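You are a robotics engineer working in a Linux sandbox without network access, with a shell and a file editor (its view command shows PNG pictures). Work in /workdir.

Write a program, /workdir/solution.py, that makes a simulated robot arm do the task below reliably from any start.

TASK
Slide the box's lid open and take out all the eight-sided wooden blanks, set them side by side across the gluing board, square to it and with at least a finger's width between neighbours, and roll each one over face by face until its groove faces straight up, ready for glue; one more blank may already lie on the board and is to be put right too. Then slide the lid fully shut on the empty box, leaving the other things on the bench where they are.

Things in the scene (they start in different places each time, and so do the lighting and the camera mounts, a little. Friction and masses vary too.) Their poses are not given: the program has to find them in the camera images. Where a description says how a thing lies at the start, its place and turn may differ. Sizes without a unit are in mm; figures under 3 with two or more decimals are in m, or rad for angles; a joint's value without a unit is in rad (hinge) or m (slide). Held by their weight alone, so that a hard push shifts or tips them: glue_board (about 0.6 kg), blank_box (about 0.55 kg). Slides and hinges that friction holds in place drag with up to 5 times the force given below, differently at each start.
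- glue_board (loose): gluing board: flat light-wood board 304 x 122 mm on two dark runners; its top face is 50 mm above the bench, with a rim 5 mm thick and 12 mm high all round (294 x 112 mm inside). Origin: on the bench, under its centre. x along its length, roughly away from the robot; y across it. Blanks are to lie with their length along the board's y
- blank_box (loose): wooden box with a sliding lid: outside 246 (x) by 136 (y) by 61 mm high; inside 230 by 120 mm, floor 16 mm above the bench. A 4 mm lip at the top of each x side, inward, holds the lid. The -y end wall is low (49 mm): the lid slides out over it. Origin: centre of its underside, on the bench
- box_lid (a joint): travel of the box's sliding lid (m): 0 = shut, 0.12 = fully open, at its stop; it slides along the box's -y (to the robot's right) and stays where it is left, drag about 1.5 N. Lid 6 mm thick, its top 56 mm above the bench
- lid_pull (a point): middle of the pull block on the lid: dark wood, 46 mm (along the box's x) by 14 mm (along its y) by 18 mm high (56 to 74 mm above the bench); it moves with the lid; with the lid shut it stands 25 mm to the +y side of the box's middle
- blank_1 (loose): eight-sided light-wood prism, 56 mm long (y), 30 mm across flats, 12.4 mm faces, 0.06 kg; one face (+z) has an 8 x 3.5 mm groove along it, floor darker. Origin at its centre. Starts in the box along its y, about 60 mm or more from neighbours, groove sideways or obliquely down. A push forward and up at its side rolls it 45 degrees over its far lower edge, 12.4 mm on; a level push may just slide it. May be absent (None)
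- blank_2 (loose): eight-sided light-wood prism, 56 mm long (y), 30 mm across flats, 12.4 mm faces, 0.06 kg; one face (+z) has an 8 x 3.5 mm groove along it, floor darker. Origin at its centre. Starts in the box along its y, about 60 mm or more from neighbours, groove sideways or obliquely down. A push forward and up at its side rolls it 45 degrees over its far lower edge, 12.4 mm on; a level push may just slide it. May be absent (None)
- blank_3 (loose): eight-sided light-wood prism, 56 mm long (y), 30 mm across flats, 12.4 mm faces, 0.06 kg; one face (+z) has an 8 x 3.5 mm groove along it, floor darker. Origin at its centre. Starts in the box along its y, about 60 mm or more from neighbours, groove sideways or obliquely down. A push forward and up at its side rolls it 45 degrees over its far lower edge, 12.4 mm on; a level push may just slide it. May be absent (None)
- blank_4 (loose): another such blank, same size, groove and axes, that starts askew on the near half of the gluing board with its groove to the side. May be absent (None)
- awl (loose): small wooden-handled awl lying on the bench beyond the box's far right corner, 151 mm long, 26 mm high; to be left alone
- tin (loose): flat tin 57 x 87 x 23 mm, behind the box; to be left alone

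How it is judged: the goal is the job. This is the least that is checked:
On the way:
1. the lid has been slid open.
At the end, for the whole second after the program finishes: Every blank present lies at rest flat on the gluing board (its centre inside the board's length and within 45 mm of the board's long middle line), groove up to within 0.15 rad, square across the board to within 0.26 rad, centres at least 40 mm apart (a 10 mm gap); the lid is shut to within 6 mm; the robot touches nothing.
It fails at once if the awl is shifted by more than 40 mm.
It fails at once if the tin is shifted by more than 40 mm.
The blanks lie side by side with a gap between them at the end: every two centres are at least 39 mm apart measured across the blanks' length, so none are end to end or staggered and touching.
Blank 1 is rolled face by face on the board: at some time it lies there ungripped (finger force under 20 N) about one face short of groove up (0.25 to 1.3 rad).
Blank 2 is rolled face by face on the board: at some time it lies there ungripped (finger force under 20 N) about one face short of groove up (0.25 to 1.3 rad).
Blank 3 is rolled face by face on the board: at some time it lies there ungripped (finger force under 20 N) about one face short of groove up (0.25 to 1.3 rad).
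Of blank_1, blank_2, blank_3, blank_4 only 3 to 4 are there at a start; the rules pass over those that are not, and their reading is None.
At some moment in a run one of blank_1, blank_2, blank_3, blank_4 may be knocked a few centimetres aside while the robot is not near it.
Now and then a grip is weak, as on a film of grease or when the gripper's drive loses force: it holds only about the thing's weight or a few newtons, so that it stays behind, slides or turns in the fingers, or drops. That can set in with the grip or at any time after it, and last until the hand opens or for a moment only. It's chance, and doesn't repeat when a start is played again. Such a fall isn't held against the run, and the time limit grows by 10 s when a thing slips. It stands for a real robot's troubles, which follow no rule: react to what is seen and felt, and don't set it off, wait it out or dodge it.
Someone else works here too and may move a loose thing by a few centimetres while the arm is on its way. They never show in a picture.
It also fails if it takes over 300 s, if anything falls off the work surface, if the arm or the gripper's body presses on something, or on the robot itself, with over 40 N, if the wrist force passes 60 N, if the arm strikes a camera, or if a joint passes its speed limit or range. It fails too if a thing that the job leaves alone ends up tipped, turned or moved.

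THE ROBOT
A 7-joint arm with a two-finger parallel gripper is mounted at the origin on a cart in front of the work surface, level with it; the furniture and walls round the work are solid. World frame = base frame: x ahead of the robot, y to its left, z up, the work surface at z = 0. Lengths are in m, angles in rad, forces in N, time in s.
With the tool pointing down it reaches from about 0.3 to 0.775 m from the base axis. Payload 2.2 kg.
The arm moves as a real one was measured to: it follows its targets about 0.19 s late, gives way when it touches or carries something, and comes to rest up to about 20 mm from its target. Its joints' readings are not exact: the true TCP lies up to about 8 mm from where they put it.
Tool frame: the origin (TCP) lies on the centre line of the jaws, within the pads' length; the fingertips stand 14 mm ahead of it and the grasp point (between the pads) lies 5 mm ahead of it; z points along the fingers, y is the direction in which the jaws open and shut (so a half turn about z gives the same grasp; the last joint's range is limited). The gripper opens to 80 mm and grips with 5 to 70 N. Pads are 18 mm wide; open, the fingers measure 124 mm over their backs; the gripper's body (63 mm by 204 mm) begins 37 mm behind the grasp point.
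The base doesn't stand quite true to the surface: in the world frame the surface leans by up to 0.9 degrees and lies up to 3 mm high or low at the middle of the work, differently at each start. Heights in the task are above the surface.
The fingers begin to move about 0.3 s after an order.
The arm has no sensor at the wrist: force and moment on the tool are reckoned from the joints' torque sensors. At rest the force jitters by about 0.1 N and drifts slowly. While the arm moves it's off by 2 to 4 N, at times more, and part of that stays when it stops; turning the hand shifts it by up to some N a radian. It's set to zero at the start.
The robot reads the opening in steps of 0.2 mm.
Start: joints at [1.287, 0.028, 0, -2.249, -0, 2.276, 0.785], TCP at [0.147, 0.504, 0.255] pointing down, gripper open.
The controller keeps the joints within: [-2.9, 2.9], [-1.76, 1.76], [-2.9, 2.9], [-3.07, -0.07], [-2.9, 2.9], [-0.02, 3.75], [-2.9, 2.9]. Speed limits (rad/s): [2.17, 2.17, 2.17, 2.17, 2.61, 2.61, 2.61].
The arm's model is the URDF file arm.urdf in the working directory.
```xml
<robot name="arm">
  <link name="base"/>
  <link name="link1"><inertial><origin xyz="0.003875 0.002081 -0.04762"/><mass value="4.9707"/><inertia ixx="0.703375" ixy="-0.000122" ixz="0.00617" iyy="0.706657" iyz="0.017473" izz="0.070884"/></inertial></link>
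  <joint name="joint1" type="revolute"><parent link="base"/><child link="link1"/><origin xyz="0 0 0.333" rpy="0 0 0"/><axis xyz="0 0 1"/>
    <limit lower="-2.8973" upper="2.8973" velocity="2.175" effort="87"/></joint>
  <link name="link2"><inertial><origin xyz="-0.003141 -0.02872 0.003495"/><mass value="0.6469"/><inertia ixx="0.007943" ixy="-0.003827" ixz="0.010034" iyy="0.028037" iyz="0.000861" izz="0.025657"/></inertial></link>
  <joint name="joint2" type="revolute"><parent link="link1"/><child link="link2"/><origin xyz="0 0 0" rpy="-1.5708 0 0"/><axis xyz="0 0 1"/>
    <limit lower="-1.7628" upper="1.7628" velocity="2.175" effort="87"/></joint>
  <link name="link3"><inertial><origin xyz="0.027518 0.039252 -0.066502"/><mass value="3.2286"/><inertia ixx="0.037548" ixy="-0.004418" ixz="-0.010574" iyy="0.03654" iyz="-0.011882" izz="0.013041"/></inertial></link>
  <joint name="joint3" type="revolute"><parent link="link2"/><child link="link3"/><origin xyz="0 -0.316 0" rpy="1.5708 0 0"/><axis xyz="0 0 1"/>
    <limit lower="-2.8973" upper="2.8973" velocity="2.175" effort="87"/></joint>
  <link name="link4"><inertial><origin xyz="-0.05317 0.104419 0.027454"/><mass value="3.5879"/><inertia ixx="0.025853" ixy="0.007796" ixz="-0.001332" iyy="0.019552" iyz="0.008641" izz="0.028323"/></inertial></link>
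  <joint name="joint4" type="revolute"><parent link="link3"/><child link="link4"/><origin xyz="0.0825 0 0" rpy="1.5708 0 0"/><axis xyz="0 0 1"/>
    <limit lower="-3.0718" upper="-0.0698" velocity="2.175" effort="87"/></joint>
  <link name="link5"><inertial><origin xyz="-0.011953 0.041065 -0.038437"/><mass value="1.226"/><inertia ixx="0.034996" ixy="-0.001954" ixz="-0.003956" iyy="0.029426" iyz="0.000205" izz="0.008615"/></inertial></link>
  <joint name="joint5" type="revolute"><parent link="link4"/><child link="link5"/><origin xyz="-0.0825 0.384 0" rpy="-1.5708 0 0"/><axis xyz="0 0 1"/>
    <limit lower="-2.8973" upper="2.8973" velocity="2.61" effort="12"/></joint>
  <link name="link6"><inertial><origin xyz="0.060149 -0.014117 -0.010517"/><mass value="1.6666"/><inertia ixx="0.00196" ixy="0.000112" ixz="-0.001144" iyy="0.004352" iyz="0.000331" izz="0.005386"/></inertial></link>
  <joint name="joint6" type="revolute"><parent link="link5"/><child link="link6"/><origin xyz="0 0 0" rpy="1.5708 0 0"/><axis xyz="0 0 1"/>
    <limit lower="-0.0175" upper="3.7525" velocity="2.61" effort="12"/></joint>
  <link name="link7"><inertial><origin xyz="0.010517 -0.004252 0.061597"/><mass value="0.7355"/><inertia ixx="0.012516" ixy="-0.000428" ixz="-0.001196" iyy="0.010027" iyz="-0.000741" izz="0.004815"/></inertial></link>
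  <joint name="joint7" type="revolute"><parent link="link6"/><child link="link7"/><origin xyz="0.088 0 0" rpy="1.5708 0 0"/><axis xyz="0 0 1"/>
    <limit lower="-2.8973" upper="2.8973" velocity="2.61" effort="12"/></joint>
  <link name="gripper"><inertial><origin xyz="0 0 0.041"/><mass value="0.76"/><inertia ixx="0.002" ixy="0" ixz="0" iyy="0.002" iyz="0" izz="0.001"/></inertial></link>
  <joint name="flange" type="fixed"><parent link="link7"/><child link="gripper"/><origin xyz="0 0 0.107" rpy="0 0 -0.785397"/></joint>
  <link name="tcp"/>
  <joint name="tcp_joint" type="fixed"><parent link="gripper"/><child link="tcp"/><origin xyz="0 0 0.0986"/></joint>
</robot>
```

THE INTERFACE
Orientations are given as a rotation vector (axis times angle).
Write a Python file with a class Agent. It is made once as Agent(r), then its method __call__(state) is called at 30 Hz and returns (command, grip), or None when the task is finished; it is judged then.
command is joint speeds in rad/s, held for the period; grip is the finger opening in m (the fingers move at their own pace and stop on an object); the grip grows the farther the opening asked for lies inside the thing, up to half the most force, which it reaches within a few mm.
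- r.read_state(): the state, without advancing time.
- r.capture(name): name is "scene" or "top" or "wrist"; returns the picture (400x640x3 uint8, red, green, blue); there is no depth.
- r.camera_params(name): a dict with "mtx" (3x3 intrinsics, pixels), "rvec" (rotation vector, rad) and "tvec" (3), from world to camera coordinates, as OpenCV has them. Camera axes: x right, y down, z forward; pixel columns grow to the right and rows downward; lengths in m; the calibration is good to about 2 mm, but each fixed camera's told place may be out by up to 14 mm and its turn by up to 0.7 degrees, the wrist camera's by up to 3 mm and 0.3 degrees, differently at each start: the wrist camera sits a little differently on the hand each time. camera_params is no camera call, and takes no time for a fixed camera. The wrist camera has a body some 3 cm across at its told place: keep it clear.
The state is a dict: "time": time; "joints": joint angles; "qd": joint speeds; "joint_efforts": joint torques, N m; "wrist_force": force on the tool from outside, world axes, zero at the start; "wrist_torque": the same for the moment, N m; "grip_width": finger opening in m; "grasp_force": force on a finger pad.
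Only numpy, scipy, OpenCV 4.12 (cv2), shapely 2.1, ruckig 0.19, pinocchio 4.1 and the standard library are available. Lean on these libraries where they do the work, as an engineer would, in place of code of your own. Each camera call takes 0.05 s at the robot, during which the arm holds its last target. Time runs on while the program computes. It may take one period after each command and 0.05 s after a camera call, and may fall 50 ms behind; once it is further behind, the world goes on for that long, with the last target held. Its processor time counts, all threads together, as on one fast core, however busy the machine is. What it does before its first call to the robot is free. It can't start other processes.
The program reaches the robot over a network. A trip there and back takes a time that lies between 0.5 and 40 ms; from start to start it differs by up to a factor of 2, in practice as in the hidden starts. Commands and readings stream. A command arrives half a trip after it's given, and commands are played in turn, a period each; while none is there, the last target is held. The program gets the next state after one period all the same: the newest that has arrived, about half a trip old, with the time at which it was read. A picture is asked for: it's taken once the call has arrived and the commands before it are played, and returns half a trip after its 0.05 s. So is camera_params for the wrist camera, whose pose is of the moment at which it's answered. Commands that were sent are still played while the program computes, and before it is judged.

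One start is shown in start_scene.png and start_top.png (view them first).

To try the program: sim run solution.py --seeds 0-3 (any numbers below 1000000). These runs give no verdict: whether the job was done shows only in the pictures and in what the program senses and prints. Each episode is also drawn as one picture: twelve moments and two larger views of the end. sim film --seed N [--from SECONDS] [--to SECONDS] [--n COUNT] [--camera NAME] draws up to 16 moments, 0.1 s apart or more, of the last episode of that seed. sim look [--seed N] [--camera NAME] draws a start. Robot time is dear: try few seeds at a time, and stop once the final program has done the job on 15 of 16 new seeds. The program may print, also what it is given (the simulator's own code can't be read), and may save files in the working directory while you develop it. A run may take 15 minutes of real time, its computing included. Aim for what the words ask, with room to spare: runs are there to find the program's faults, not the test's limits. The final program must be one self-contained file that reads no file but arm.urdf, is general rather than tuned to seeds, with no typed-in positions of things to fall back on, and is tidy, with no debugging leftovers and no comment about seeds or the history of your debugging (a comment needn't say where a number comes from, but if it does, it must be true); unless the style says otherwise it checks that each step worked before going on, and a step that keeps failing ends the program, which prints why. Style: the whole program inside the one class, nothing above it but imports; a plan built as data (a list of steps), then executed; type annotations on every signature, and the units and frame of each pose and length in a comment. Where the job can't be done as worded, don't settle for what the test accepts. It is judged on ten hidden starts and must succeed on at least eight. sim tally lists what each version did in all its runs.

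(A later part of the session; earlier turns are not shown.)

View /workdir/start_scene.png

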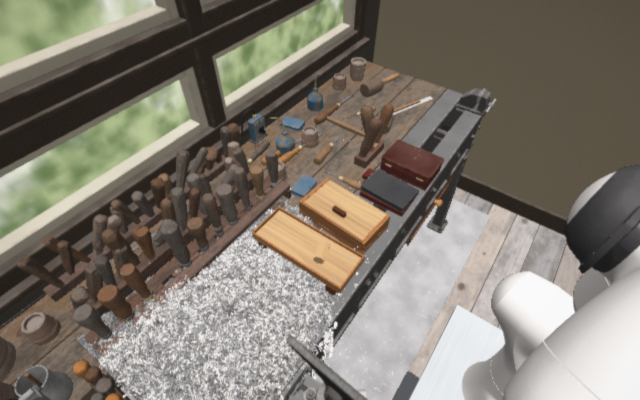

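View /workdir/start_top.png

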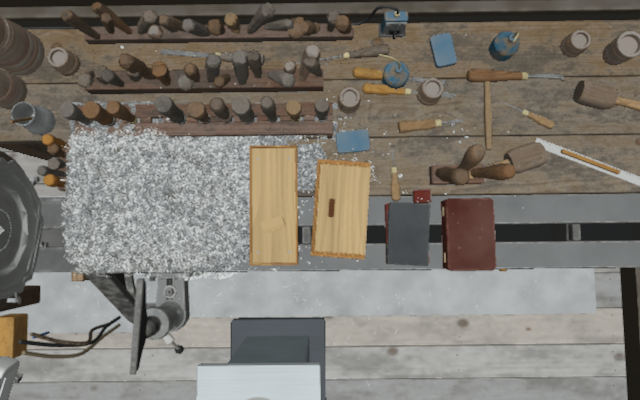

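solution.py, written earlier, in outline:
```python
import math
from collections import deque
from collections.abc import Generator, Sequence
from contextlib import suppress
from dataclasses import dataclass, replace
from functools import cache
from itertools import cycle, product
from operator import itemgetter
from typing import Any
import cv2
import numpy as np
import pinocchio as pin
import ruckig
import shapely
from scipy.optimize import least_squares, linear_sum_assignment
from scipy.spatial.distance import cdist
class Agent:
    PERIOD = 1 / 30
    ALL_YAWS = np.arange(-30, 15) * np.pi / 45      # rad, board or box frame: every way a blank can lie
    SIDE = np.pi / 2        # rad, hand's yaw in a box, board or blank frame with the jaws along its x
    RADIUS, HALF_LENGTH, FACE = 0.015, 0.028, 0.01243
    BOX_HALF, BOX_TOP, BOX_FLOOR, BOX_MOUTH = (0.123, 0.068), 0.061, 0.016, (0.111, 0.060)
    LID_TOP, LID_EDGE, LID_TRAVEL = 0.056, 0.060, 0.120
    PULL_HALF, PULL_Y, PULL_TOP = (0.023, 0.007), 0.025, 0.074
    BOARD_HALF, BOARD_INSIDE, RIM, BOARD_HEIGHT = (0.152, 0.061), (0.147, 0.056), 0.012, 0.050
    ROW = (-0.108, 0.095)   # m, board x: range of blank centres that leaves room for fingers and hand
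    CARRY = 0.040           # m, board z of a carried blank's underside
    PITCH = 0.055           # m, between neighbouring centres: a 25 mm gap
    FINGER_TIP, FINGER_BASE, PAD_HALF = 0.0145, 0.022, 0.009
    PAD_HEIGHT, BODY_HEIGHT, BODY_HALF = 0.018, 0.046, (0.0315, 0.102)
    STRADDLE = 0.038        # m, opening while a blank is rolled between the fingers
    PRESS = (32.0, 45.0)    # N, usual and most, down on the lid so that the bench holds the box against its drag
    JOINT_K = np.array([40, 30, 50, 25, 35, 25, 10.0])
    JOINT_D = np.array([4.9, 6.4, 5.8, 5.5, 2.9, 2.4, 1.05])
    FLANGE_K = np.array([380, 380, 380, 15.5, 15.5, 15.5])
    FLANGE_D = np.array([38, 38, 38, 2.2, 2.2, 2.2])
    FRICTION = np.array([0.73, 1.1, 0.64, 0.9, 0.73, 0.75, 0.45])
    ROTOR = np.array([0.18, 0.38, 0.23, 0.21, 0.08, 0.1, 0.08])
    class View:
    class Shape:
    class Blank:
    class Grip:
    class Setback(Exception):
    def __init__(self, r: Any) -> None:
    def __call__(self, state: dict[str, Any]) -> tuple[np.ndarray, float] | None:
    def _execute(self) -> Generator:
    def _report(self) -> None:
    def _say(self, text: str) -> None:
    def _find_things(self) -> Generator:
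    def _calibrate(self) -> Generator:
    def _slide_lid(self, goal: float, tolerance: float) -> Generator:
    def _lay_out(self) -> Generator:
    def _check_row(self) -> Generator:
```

Call bash:
```json
{"restart": true}
```

```bash
cd /workdir; ls -l solution.py dev/e30.py; grep -c "slid along with the lid" solution.py; awk 'length>120' solution.py; timeout 60 python -c "from solution import Agent; Agent(None); print('constructs')"; md5sum solution.py; pgrep -af "sim run"; timeout 60 sim tally | tail -14; ls -lt pics | head -8
```

```text
-rw-r--r-- 1 agent agent  2604 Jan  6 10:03 dev/e30.py
-rw-r--r-- 1 agent agent 71774 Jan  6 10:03 solution.py
1
constructs
06a140ea78498819b7696c7023e928b7  solution.py
versions 1-9: 27 runs
version 10, dev/dbg.py: 4 runs, on seeds 11,13-15; peak wrist force 37 N, highest fall 0 mm, largest shift of a thing to be left alone 0 mm
version 11, dev/dbg2.py: 2 runs, on seeds 10,12; peak wrist force 37 N, highest fall 63 mm, largest shift of a thing to be left alone 0 mm
version 12, dev/dbg2.py: 2 runs, on seeds 9,12; peak wrist force 38 N, highest fall 67 mm, largest shift of a thing to be left alone 0 mm
version 13, solution.py: 4 runs, on seeds 12,16-18; peak wrist force 37 N, highest fall 16 mm, largest shift of a thing to be left alone 0 mm
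version 14, dev/dbg.py: 2 runs, on seeds 17-18; peak wrist force 36 N, highest fall 14 mm, largest shift of a thing to be left alone 0 mm
version 15, solution.py: 4 runs, on seeds 17-20; peak wrist force 36 N, highest fall 0 mm, largest shift of a thing to be left alone 0 mm
version 16, dev/dbg.py: 1 runs, on seeds 17; peak wrist force 36 N, highest fall 0 mm, largest shift of a thing to be left alone 0 mm
version 17, solution.py: 4 runs, on seeds 17,21-23; peak wrist force 37 N, highest fall 0 mm, largest shift of a thing to be left alone 0 mm
version 18, dev/dbg.py: 4 runs, on seeds 21,23-25; peak wrist force 48 N, highest fall 0 mm, largest shift of a thing to be left alone 0 mm
version 19, dev/dbg.py: 4 runs, on seeds 23,26-28; peak wrist force 37 N, highest fall 0 mm, largest shift of a thing to be left alone 0 mm
version 20, solution.py: 4 runs, on seeds 26,29-31; peak wrist force 38 N, highest fall 0 mm, largest shift of a thing to be left alone 0 mm
version 21, solution.py as it stands: 4 runs, on seeds 32-35; peak wrist force 37 N, highest fall 0 mm, largest shift of a thing to be left alone 0 mm
total 75764
-rw-r--r-- 1 agent agent 1263584 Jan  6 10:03 film_62_31.png
-rw-r--r-- 1 agent agent 1239937 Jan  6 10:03 film_62_30.png
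-rw-r--r-- 1 agent agent 1242260 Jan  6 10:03 film_62_29.png
-rw-r--r-- 1 agent agent 1279409 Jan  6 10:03 film_62_26.png
-rw-r--r-- 1 agent agent 1267118 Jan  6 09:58 film_58_28.png
-rw-r--r-- 1 agent agent 1246160 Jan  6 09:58 film_58_27.png
-rw-r--r-- 1 agent agent 1119032 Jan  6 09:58 film_58_26.png
```

```bash
cd /workdir && grep -ls "seed 32" /tmp/bash_jobs.*/*/stdout | head -2 | xargs -r cat | cut -c1-150 | head -80; for s in 32 33 34 35; do timeout 15 sim film --seed $s --n 2 --from 60 --camera top 2>&1 | tail -2; done
```

```bash
cd /workdir && timeout 360 sim run solution.py --seeds 36-39 2>&1 | grep -v "done: [fc]a\|done: find"
```

```text
picture: /workdir/pics/part_4_32.png
picture: /workdir/pics/part_5_33.png
picture: /workdir/pics/part_6_34.png
picture: /workdir/pics/part_7_35.png
```

```text
seed 36: ran (99.24 s, 4.19 s of it while the program computed)
  peaks (forces smoothed over 0.04 s; joint_speed as a share of its limit): {'wrist_N': 35.99, 'joint_speed': 0.49}; upsets: ['blank_2 knocked at 61.2 s']
  printed:
    [ 26.9 s] done: slide the lid open
    [ 83.9 s] done: lay out and roll the blanks
    [ 95.5 s] done: slide the lid shut
    [ 97.5 s] done: check the row of blanks
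    [ 97.5 s] the lid is -0.0 mm from shut
    [ 97.5 s] blank at (42, -2) mm on the board, -0.01 rad askew, groove 0 faces from up
    [ 97.5 s] blank at (96, 0) mm on the board, -0.01 rad askew, groove 0 faces from up
    [ 97.5 s] blank at (-107, -2) mm on the board, -0.01 rad askew, groove 0 faces from up
seed 37: ran (98.33 s, 4.01 s of it while the program computed)
  peaks (forces smoothed over 0.04 s; joint_speed as a share of its limit): {'wrist_N': 36.55, 'joint_speed': 0.52}
  printed:
    [ 28.0 s] done: slide the lid open
    [ 83.3 s] done: lay out and roll the blanks
    [ 94.8 s] done: slide the lid shut
    [ 96.6 s] done: check the row of blanks
    [ 96.6 s] the lid is 0.1 mm from shut
    [ 96.6 s] blank at (96, -0) mm on the board, -0.01 rad askew, groove 0 faces from up
    [ 96.6 s] blank at (-106, -2) mm on the board, -0.00 rad askew, groove 0 faces from up
    [ 96.6 s] blank at (43, -2) mm on the board, -0.01 rad askew, groove 0 faces from up
seed 38: ran (119.51 s, 5.46 s of it while the program computed)
  peaks (forces smoothed over 0.04 s; joint_speed as a share of its limit): {'wrist_N': 36.01, 'joint_speed': 0.52}
  printed:
    [ 28.2 s] done: slide the lid open
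    [104.1 s] done: lay out and roll the blanks
    [115.8 s] done: slide the lid shut
    [117.6 s] done: check the row of blanks
    [117.6 s] the lid is 0.1 mm from shut
    [117.6 s] blank at (96, -1) mm on the board, -0.01 rad askew, groove 0 faces from up
    [117.6 s] blank at (-107, -2) mm on the board, -0.01 rad askew, groove 0 faces from up
    [117.6 s] blank at (43, -2) mm on the board, -0.01 rad askew, groove 0 faces from up
    [117.6 s] blank at (-51, -2) mm on the board, -0.01 rad askew, groove 0 faces from up
seed 39: ran (119.92 s, 5.49 s of it while the program computed)
  peaks (forces smoothed over 0.04 s; joint_speed as a share of its limit): {'wrist_N': 35.83, 'joint_speed': 0.49}
  printed:
    [ 28.0 s] done: slide the lid open
    [104.6 s] done: lay out and roll the blanks
    [116.2 s] done: slide the lid shut
    [118.1 s] done: check the row of blanks
    [118.1 s] the lid is 0.1 mm from shut
    [118.1 s] blank at (96, -1) mm on the board, -0.01 rad askew, groove 0 faces from up
    [118.1 s] blank at (-106, -3) mm on the board, 0.00 rad askew, groove 0 faces from up
    [118.1 s] blank at (42, -2) mm on the board, -0.02 rad askew, groove 0 faces from up
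    [118.1 s] blank at (-50, -2) mm on the board, -0.00 rad askew, groove 0 faces from up
seed 36 drawn, picture: /workdir/pics/film_70_36.png
seed 37 drawn, picture: /workdir/pics/film_70_37.png
seed 38 drawn, picture: /workdir/pics/film_70_38.png
seed 39 drawn, picture: /workdir/pics/film_70_39.png
4 run
```

```bash
cd /workdir && python - <<'E'
import cv2,numpy as np
ims=[cv2.imread(f'pics/part_{k}_{s}.png') for k,s in zip((4,5,6,7),(32,33,34,35))]
w=max(i.shape[1] for i in ims); cv2.imwrite('dev/m.png',np.vstack([cv2.copyMakeBorder(i,0,0,0,w-i.shape[1],0) for i in ims]))
ends=[cv2.imread(f'pics/film_{k}_{s}.png')[675:] for k,s in ((62,29),(62,30),(62,31),(70,36),(70,37),(70,38),(70,39),(62,26))]
cv2.imwrite('dev/m2.png',cv2.resize(np.vstack([np.hstack(ends[i:i+2]) for i in range(0,8,2)]),None,fx=.8,fy=.8))
E
timeout 390 sim run solution.py --seeds 40-44 2>&1 | grep -v "done: [fc]a\|done: find"
```

View /workdir/dev/m.png

View /workdir/dev/m2.png

```text
seed 40: ran (108.25 s, 5.03 s of it while the program computed)
  peaks (forces smoothed over 0.04 s; joint_speed as a share of its limit): {'wrist_N': 36.05, 'joint_speed': 0.47}; upsets: ['blank_2 knocked at 26.4 s']
  printed:
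    [ 26.8 s] done: slide the lid open
    [ 35.4 s] lay out and roll the blanks: the grip did not hold
    [ 92.7 s] done: lay out and roll the blanks
    [104.4 s] done: slide the lid shut
    [106.5 s] done: check the row of blanks
    [106.5 s] the lid is 0.2 mm from shut
    [106.5 s] blank at (-107, -3) mm on the board, -0.01 rad askew, groove 0 faces from up
    [106.5 s] blank at (96, -1) mm on the board, -0.01 rad askew, groove 0 faces from up
    [106.5 s] blank at (41, -2) mm on the board, -0.01 rad askew, groove 0 faces from up
seed 41: ran (106.11 s, 5.22 s of it while the program computed)
  peaks (forces smoothed over 0.04 s; joint_speed as a share of its limit): {'wrist_N': 36.61, 'joint_speed': 0.52}
  printed:
    [ 28.9 s] done: slide the lid open
    [ 90.7 s] done: lay out and roll the blanks
    [102.4 s] done: slide the lid shut
    [104.4 s] done: check the row of blanks
    [104.4 s] the lid is 0.0 mm from shut
    [104.4 s] blank at (-106, -3) mm on the board, -0.01 rad askew, groove 0 faces from up
    [104.4 s] blank at (-50, -2) mm on the board, -0.00 rad askew, groove 0 faces from up
    [104.4 s] blank at (97, -2) mm on the board, -0.00 rad askew, groove 0 faces from up
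seed 42: ran (185.32 s, 10.44 s of it while the program computed)
  peaks (forces smoothed over 0.04 s; joint_speed as a share of its limit): {'wrist_N': 36.02, 'joint_speed': 0.52}; upsets: ['blank_2 knocked at 36.6 s']
  printed:
    [ 27.3 s] done: slide the lid open
    [ 72.6 s] lay out and roll the blanks: the grip did not hold
    [153.7 s] lay out and roll the blanks: the blank must be set down afresh before it can roll on
    [169.5 s] done: lay out and roll the blanks
    [181.5 s] done: slide the lid shut
    [183.6 s] done: check the row of blanks
    [183.6 s] the lid is 0.3 mm from shut
    [183.6 s] blank at (96, -0) mm on the board, -0.00 rad askew, groove 0 faces from up
    [183.6 s] blank at (-49, -1) mm on the board, -0.00 rad askew, groove 0 faces from up
    [183.6 s] blank at (8, -1) mm on the board, -0.00 rad askew, groove 0 faces from up
    [183.6 s] blank at (-106, -3) mm on the board, -0.00 rad askew, groove 0 faces from up
seed 43: ran (128.97 s, 6.47 s of it while the program computed)
  peaks (forces smoothed over 0.04 s; joint_speed as a share of its limit): {'wrist_N': 36.17, 'joint_speed': 0.53}; upsets: ['blank_3 knocked at 35.2 s']
  printed:
    [ 27.8 s] done: slide the lid open
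    [ 52.2 s] lay out and roll the blanks: the grip did not hold
    [113.7 s] done: lay out and roll the blanks
    [125.3 s] done: slide the lid shut
    [127.2 s] done: check the row of blanks
    [127.2 s] the lid is 0.1 mm from shut
    [127.2 s] blank at (-47, -2) mm on the board, -0.01 rad askew, groove 0 faces from up
    [127.2 s] blank at (-105, -2) mm on the board, -0.00 rad askew, groove 0 faces from up
    [127.2 s] blank at (39, -1) mm on the board, -0.01 rad askew, groove 0 faces from up
    [127.2 s] blank at (95, -0) mm on the board, -0.01 rad askew, groove 0 faces from up
seed 44: ran (125.44 s, 6.4 s of it while the program computed)
  peaks (forces smoothed over 0.04 s; joint_speed as a share of its limit): {'wrist_N': 36.42, 'joint_speed': 0.54}; upsets: ['blank_3 knocked at 49.1 s']
  printed:
    [ 27.6 s] done: slide the lid open
    [ 57.4 s] lay out and roll the blanks: the blank shifted in the fingers
    [ 68.1 s] lay out and roll the blanks: the grip did not hold
    [110.0 s] done: lay out and roll the blanks
    [121.6 s] done: slide the lid shut
    [123.6 s] done: check the row of blanks
    [123.6 s] the lid is 0.1 mm from shut
    [123.6 s] blank at (-38, -2) mm on the board, 0.00 rad askew, groove 0 faces from up
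    [123.6 s] blank at (-95, -3) mm on the board, -0.00 rad askew, groove 0 faces from up
    [123.6 s] blank at (96, -1) mm on the board, -0.01 rad askew, groove 0 faces from up
seed 40 drawn, picture: /workdir/pics/film_75_40.png
seed 41 drawn, picture: /workdir/pics/film_75_41.png
seed 42 drawn, picture: /workdir/pics/film_75_42.png
seed 43 drawn, picture: /workdir/pics/film_75_43.png
seed 44 drawn, picture: /workdir/pics/film_75_44.png
5 run
```

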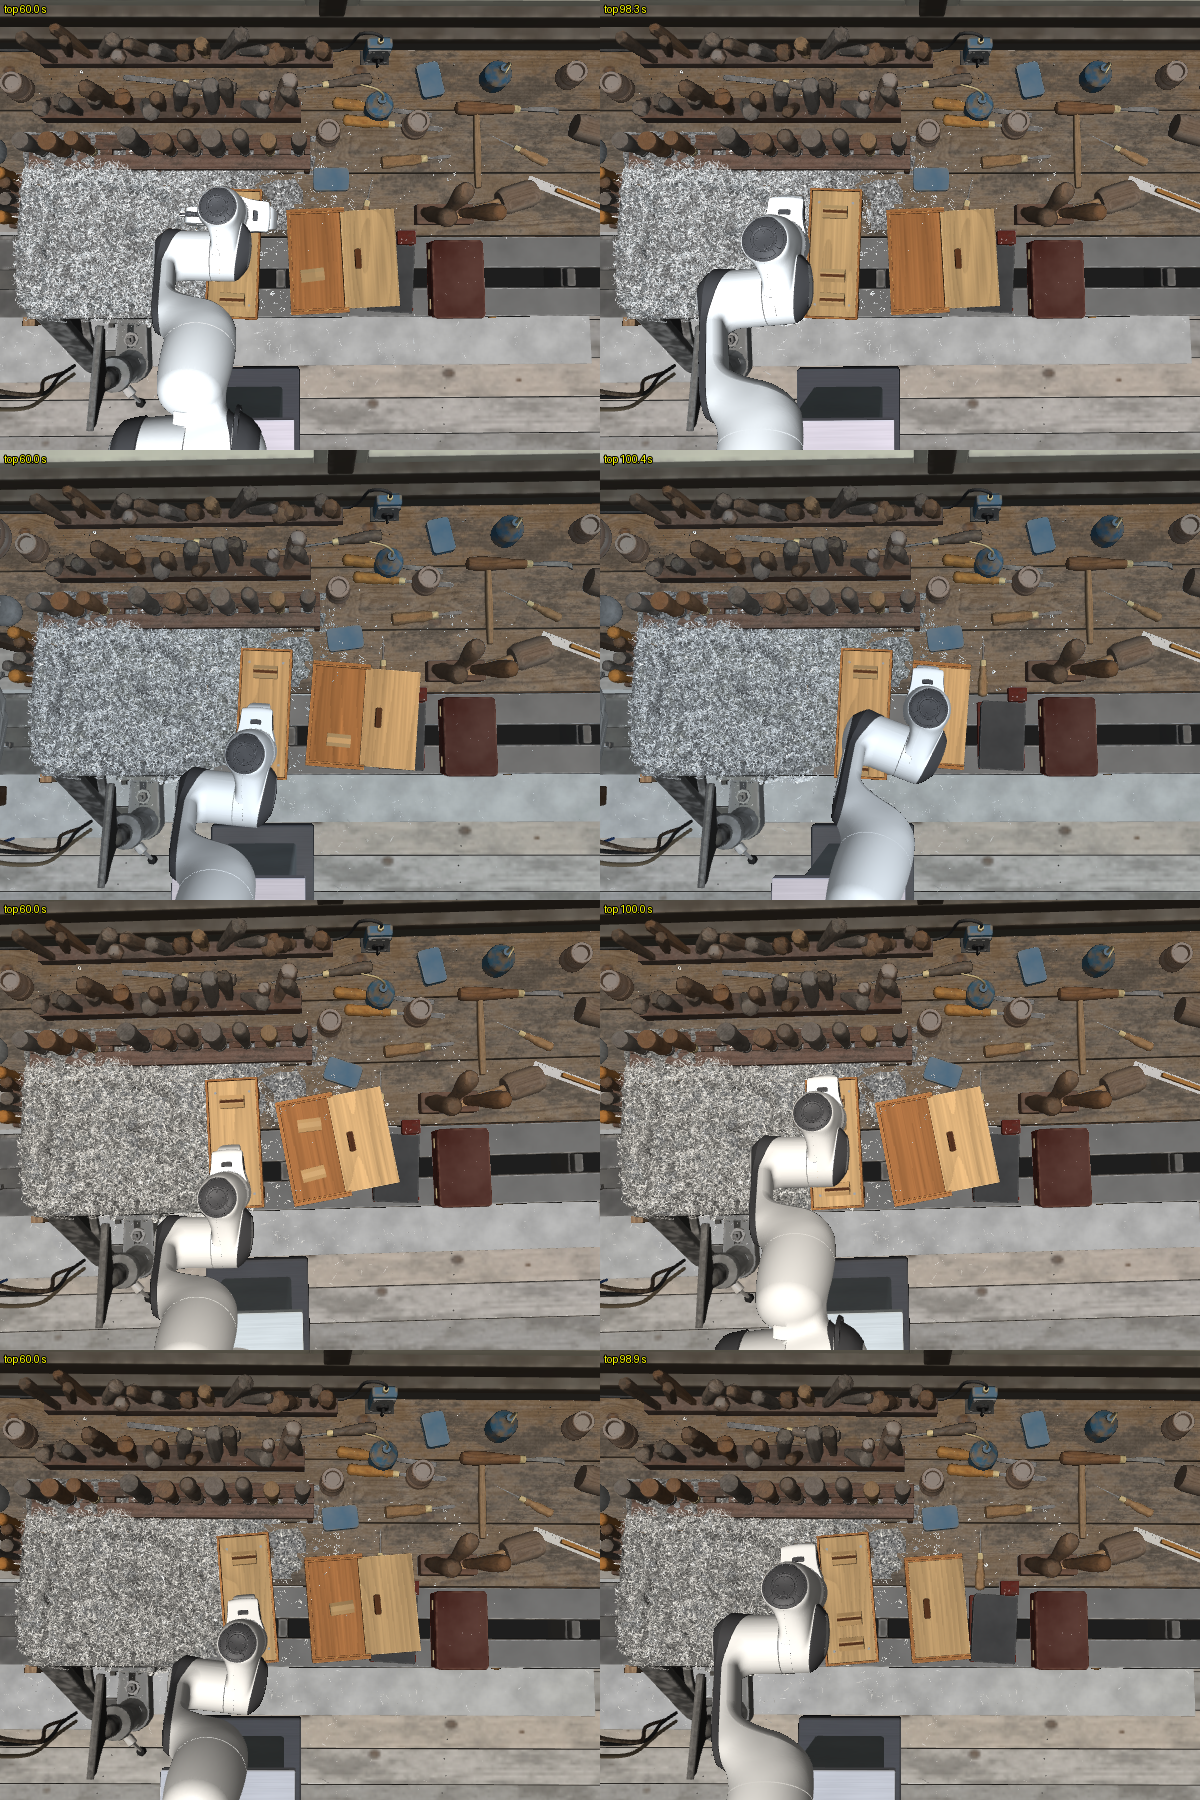

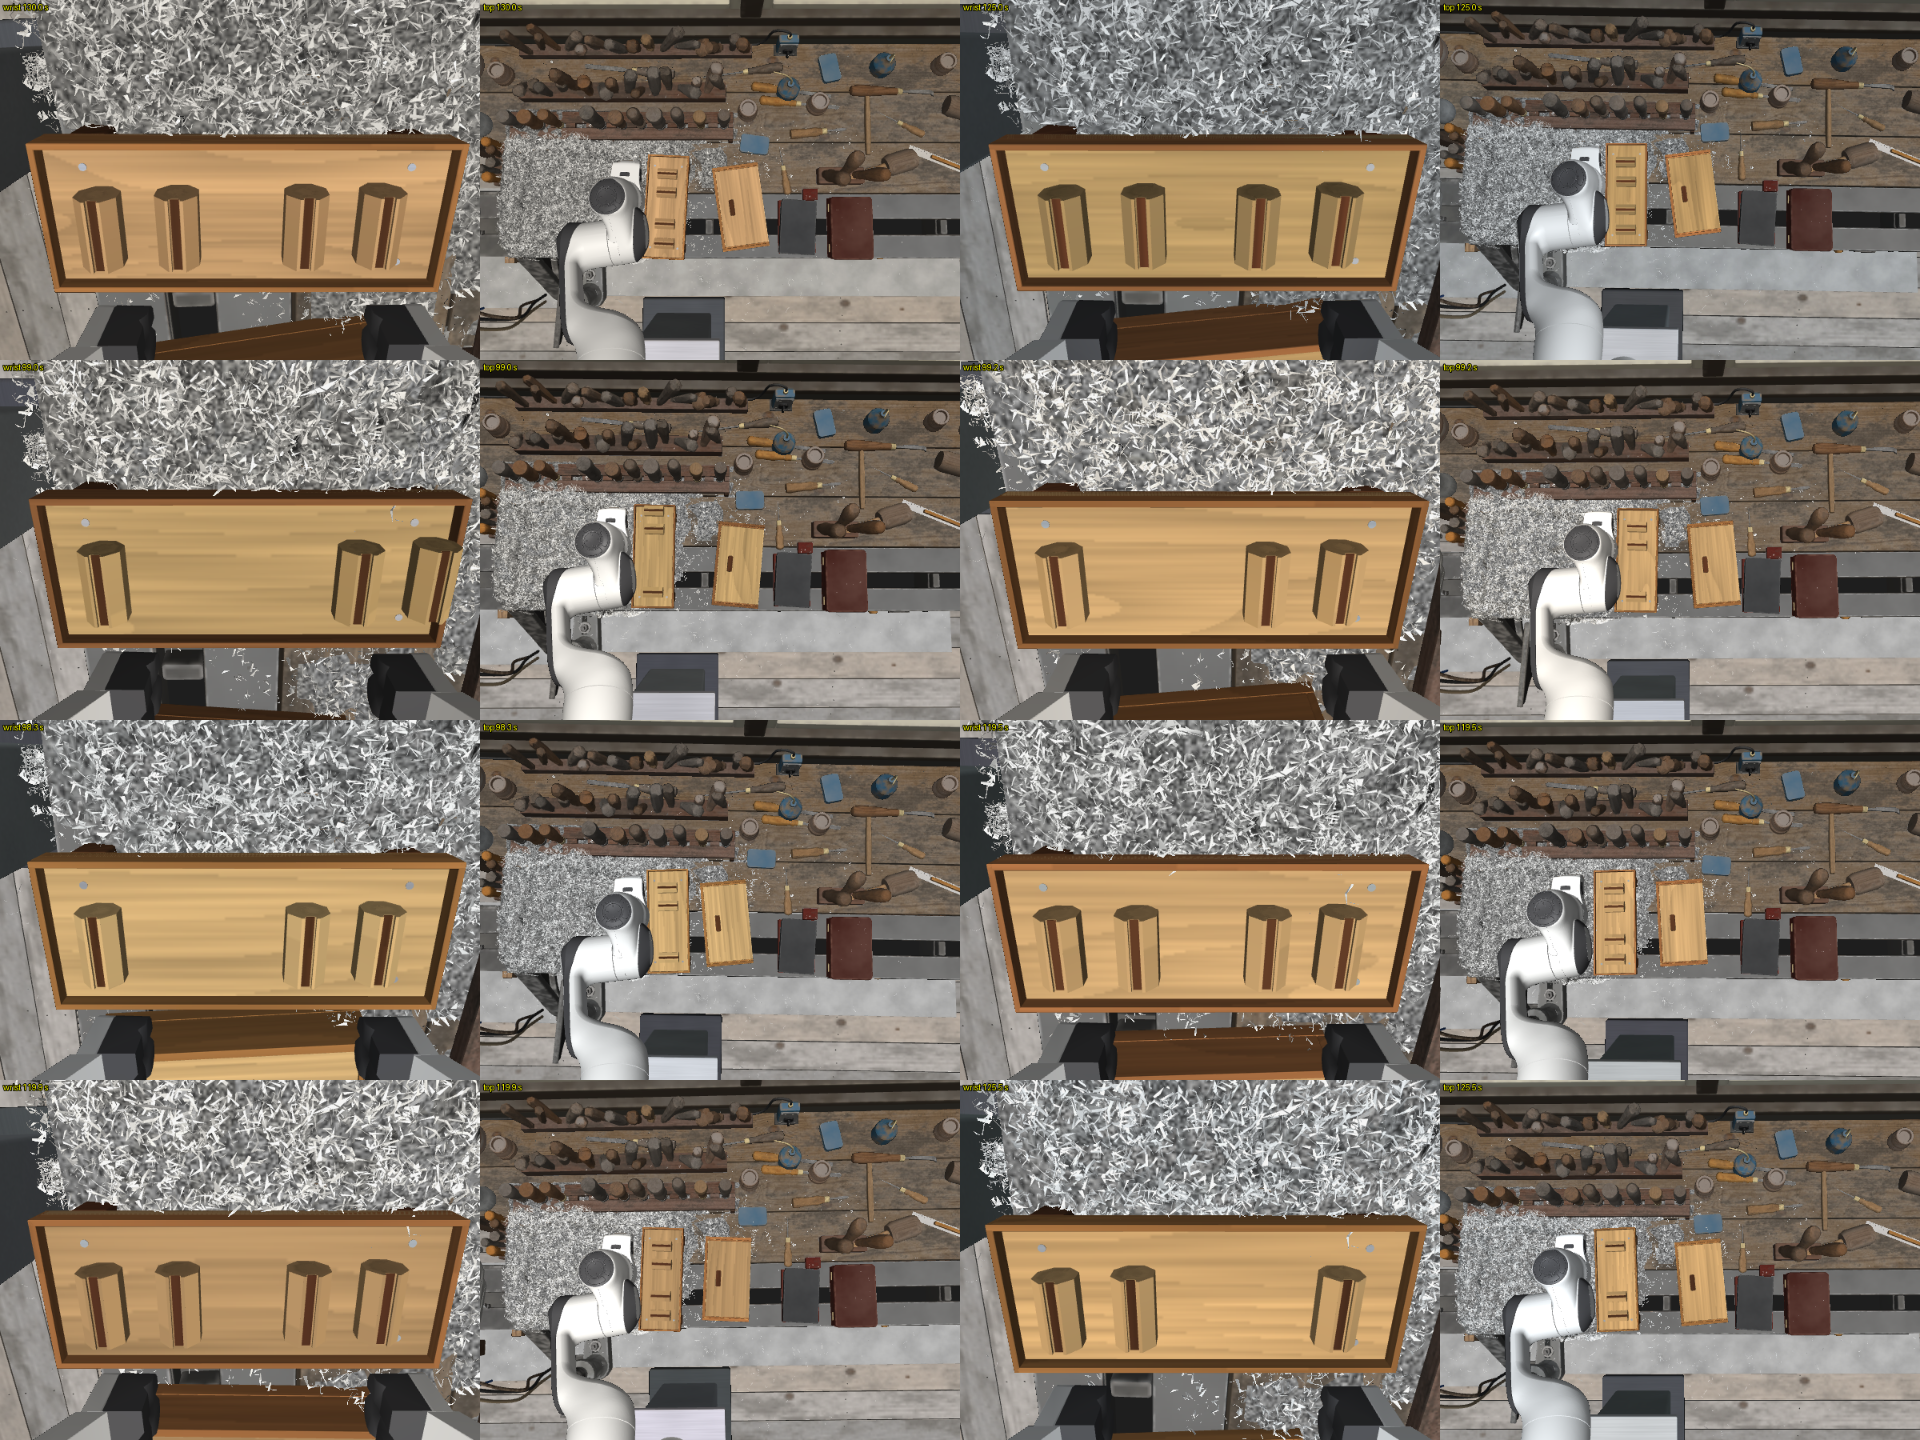

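```bash
cd /workdir && timeout 250 sim run solution.py --seeds 32-35 2>&1 | grep -v "done: [fc]a\|done: find"; python - <<'E'
import cv2,glob,os,numpy as np
fs=[max(g,key=os.path.getmtime) for s in (40,41,42,43,44,32,33,34,35) if (g:=glob.glob(f'pics/film_*_{s}.png'))]
e=[cv2.imread(f)[675:] for f in fs]; print(fs)
if len(e)%2: e.append(e[0]*0)
cv2.imwrite('dev/m2.png',cv2.resize(np.vstack([np.hstack(e[i:i+2]) for i in range(0,len(e),2)]),None,fx=.7,fy=.7))
E
timeout 10 sim tally | tail -1; md5sum solution.py
```

View /workdir/dev/m2.png

```text
seed 32: ran (125.33 s, 6.82 s of it while the program computed)
  peaks (forces smoothed over 0.04 s; joint_speed as a share of its limit): {'wrist_N': 35.29, 'joint_speed': 0.5}; upsets: ['blank_3 knocked at 27.3 s']
  printed:
    [ 27.8 s] done: slide the lid open
    [ 86.2 s] lay out and roll the blanks: the grip did not hold
    [110.1 s] done: lay out and roll the blanks
    [121.7 s] done: slide the lid shut
    [123.7 s] done: check the row of blanks
    [123.7 s] the lid is 0.1 mm from shut
    [123.7 s] blank at (-107, -3) mm on the board, -0.01 rad askew, groove 0 faces from up
    [123.7 s] blank at (96, -1) mm on the board, -0.01 rad askew, groove 0 faces from up
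    [123.7 s] blank at (-51, -1) mm on the board, -0.01 rad askew, groove 0 faces from up
seed 33: ran (104.94 s, 4.92 s of it while the program computed)
  peaks (forces smoothed over 0.04 s; joint_speed as a share of its limit): {'wrist_N': 36.29, 'joint_speed': 0.47}; upsets: ['blank_1 knocked at 67.3 s']
  printed:
    [ 27.2 s] done: slide the lid open
    [ 89.7 s] done: lay out and roll the blanks
    [101.4 s] done: slide the lid shut
    [103.2 s] done: check the row of blanks
    [103.2 s] the lid is 0.5 mm from shut
    [103.2 s] blank at (-128, 9) mm on the board, -0.03 rad askew, groove 0 faces from up
    [103.2 s] blank at (96, -1) mm on the board, -0.01 rad askew, groove 0 faces from up
    [103.2 s] blank at (-72, -1) mm on the board, -0.01 rad askew, groove 0 faces from up
seed 34: ran (135.89 s, 6.5 s of it while the program computed)
  peaks (forces smoothed over 0.04 s; joint_speed as a share of its limit): {'wrist_N': 36.55, 'joint_speed': 0.5}
  printed:
    [ 26.8 s] done: slide the lid open
    [120.8 s] done: lay out and roll the blanks
    [132.3 s] done: slide the lid shut
    [134.2 s] done: check the row of blanks
    [134.2 s] the lid is 0.0 mm from shut
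    [134.2 s] blank at (96, -1) mm on the board, -0.01 rad askew, groove 0 faces from up
    [134.2 s] blank at (30, -1) mm on the board, -0.00 rad askew, groove 0 faces from up
    [134.2 s] blank at (-106, -2) mm on the board, 0.00 rad askew, groove 0 faces from up
    [134.2 s] blank at (-49, -1) mm on the board, -0.01 rad askew, groove 0 faces from up
seed 35: ran (98.94 s, 4.97 s of it while the program computed)
  peaks (forces smoothed over 0.04 s; joint_speed as a share of its limit): {'wrist_N': 35.79, 'joint_speed': 0.51}
  printed:
    [ 26.6 s] done: slide the lid open
    [ 83.5 s] done: lay out and roll the blanks
    [ 95.2 s] done: slide the lid shut
    [ 97.2 s] done: check the row of blanks
    [ 97.2 s] the lid is 0.1 mm from shut
    [ 97.2 s] blank at (-105, -3) mm on the board, 0.01 rad askew, groove 0 faces from up
    [ 97.2 s] blank at (94, -1) mm on the board, -0.00 rad askew, groove 0 faces from up
    [ 97.2 s] blank at (-48, -2) mm on the board, 0.01 rad askew, groove 0 faces from up
seed 32 drawn, picture: /workdir/pics/film_79_32.png
seed 33 drawn, picture: /workdir/pics/film_79_33.png
seed 34 drawn, picture: /workdir/pics/film_79_34.png
seed 35 drawn, picture: /workdir/pics/film_79_35.png
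4 run
['pics/film_75_40.png', 'pics/film_75_41.png', 'pics/film_75_42.png', 'pics/film_75_43.png', 'pics/film_75_44.png', 'pics/film_79_32.png', 'pics/film_79_33.png', 'pics/film_79_34.png', 'pics/film_79_35.png']
version 21, solution.py as it stands: 17 runs, on seeds 32-44; peak wrist force 37 N, highest fall 0 mm, largest shift of a thing to be left alone 0 mm
06a140ea78498819b7696c7023e928b7  solution.py
```

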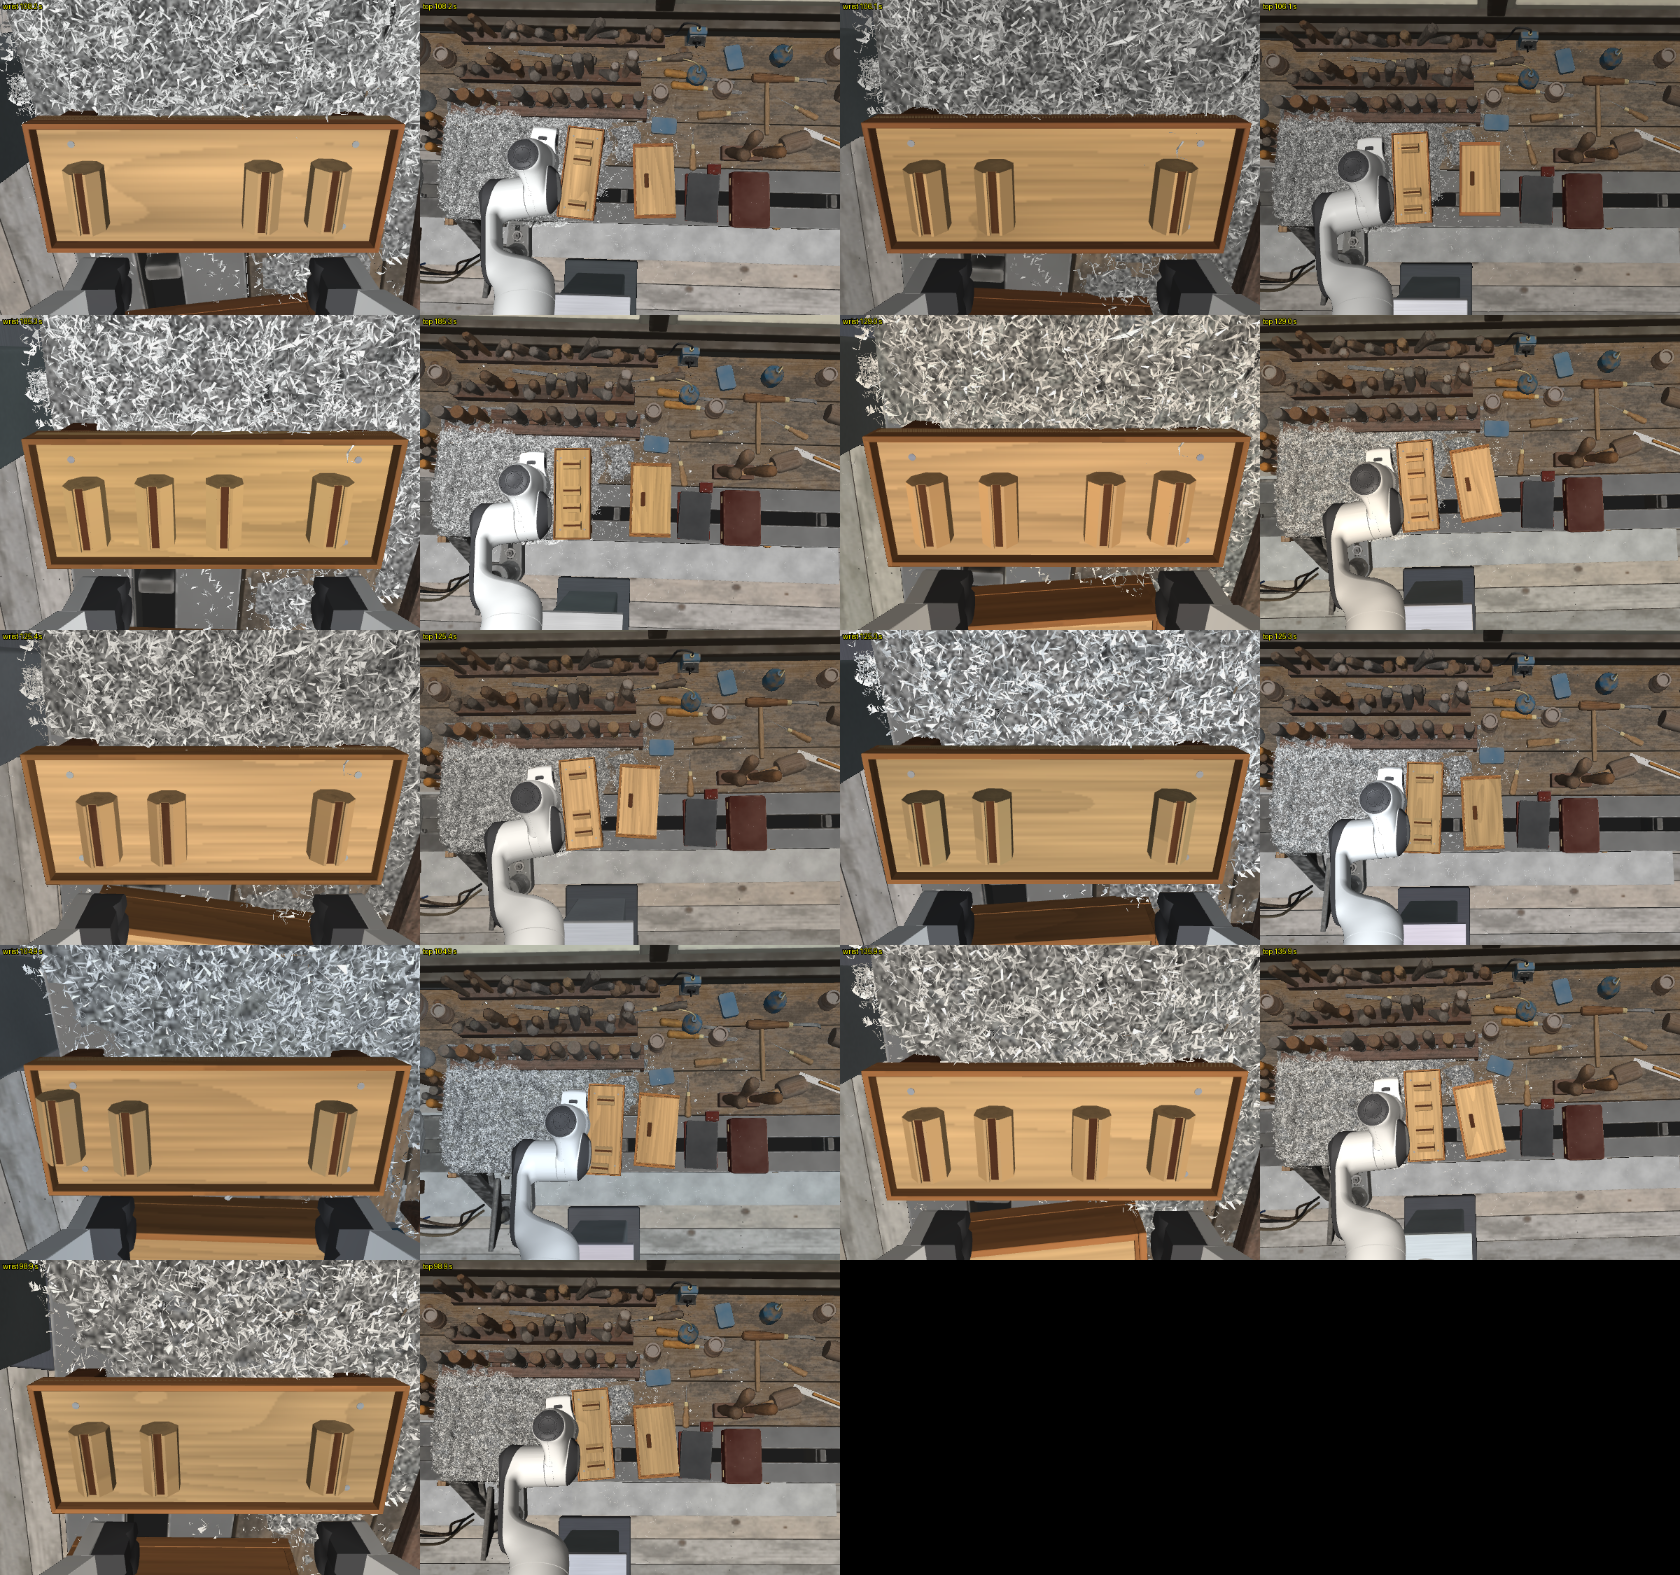

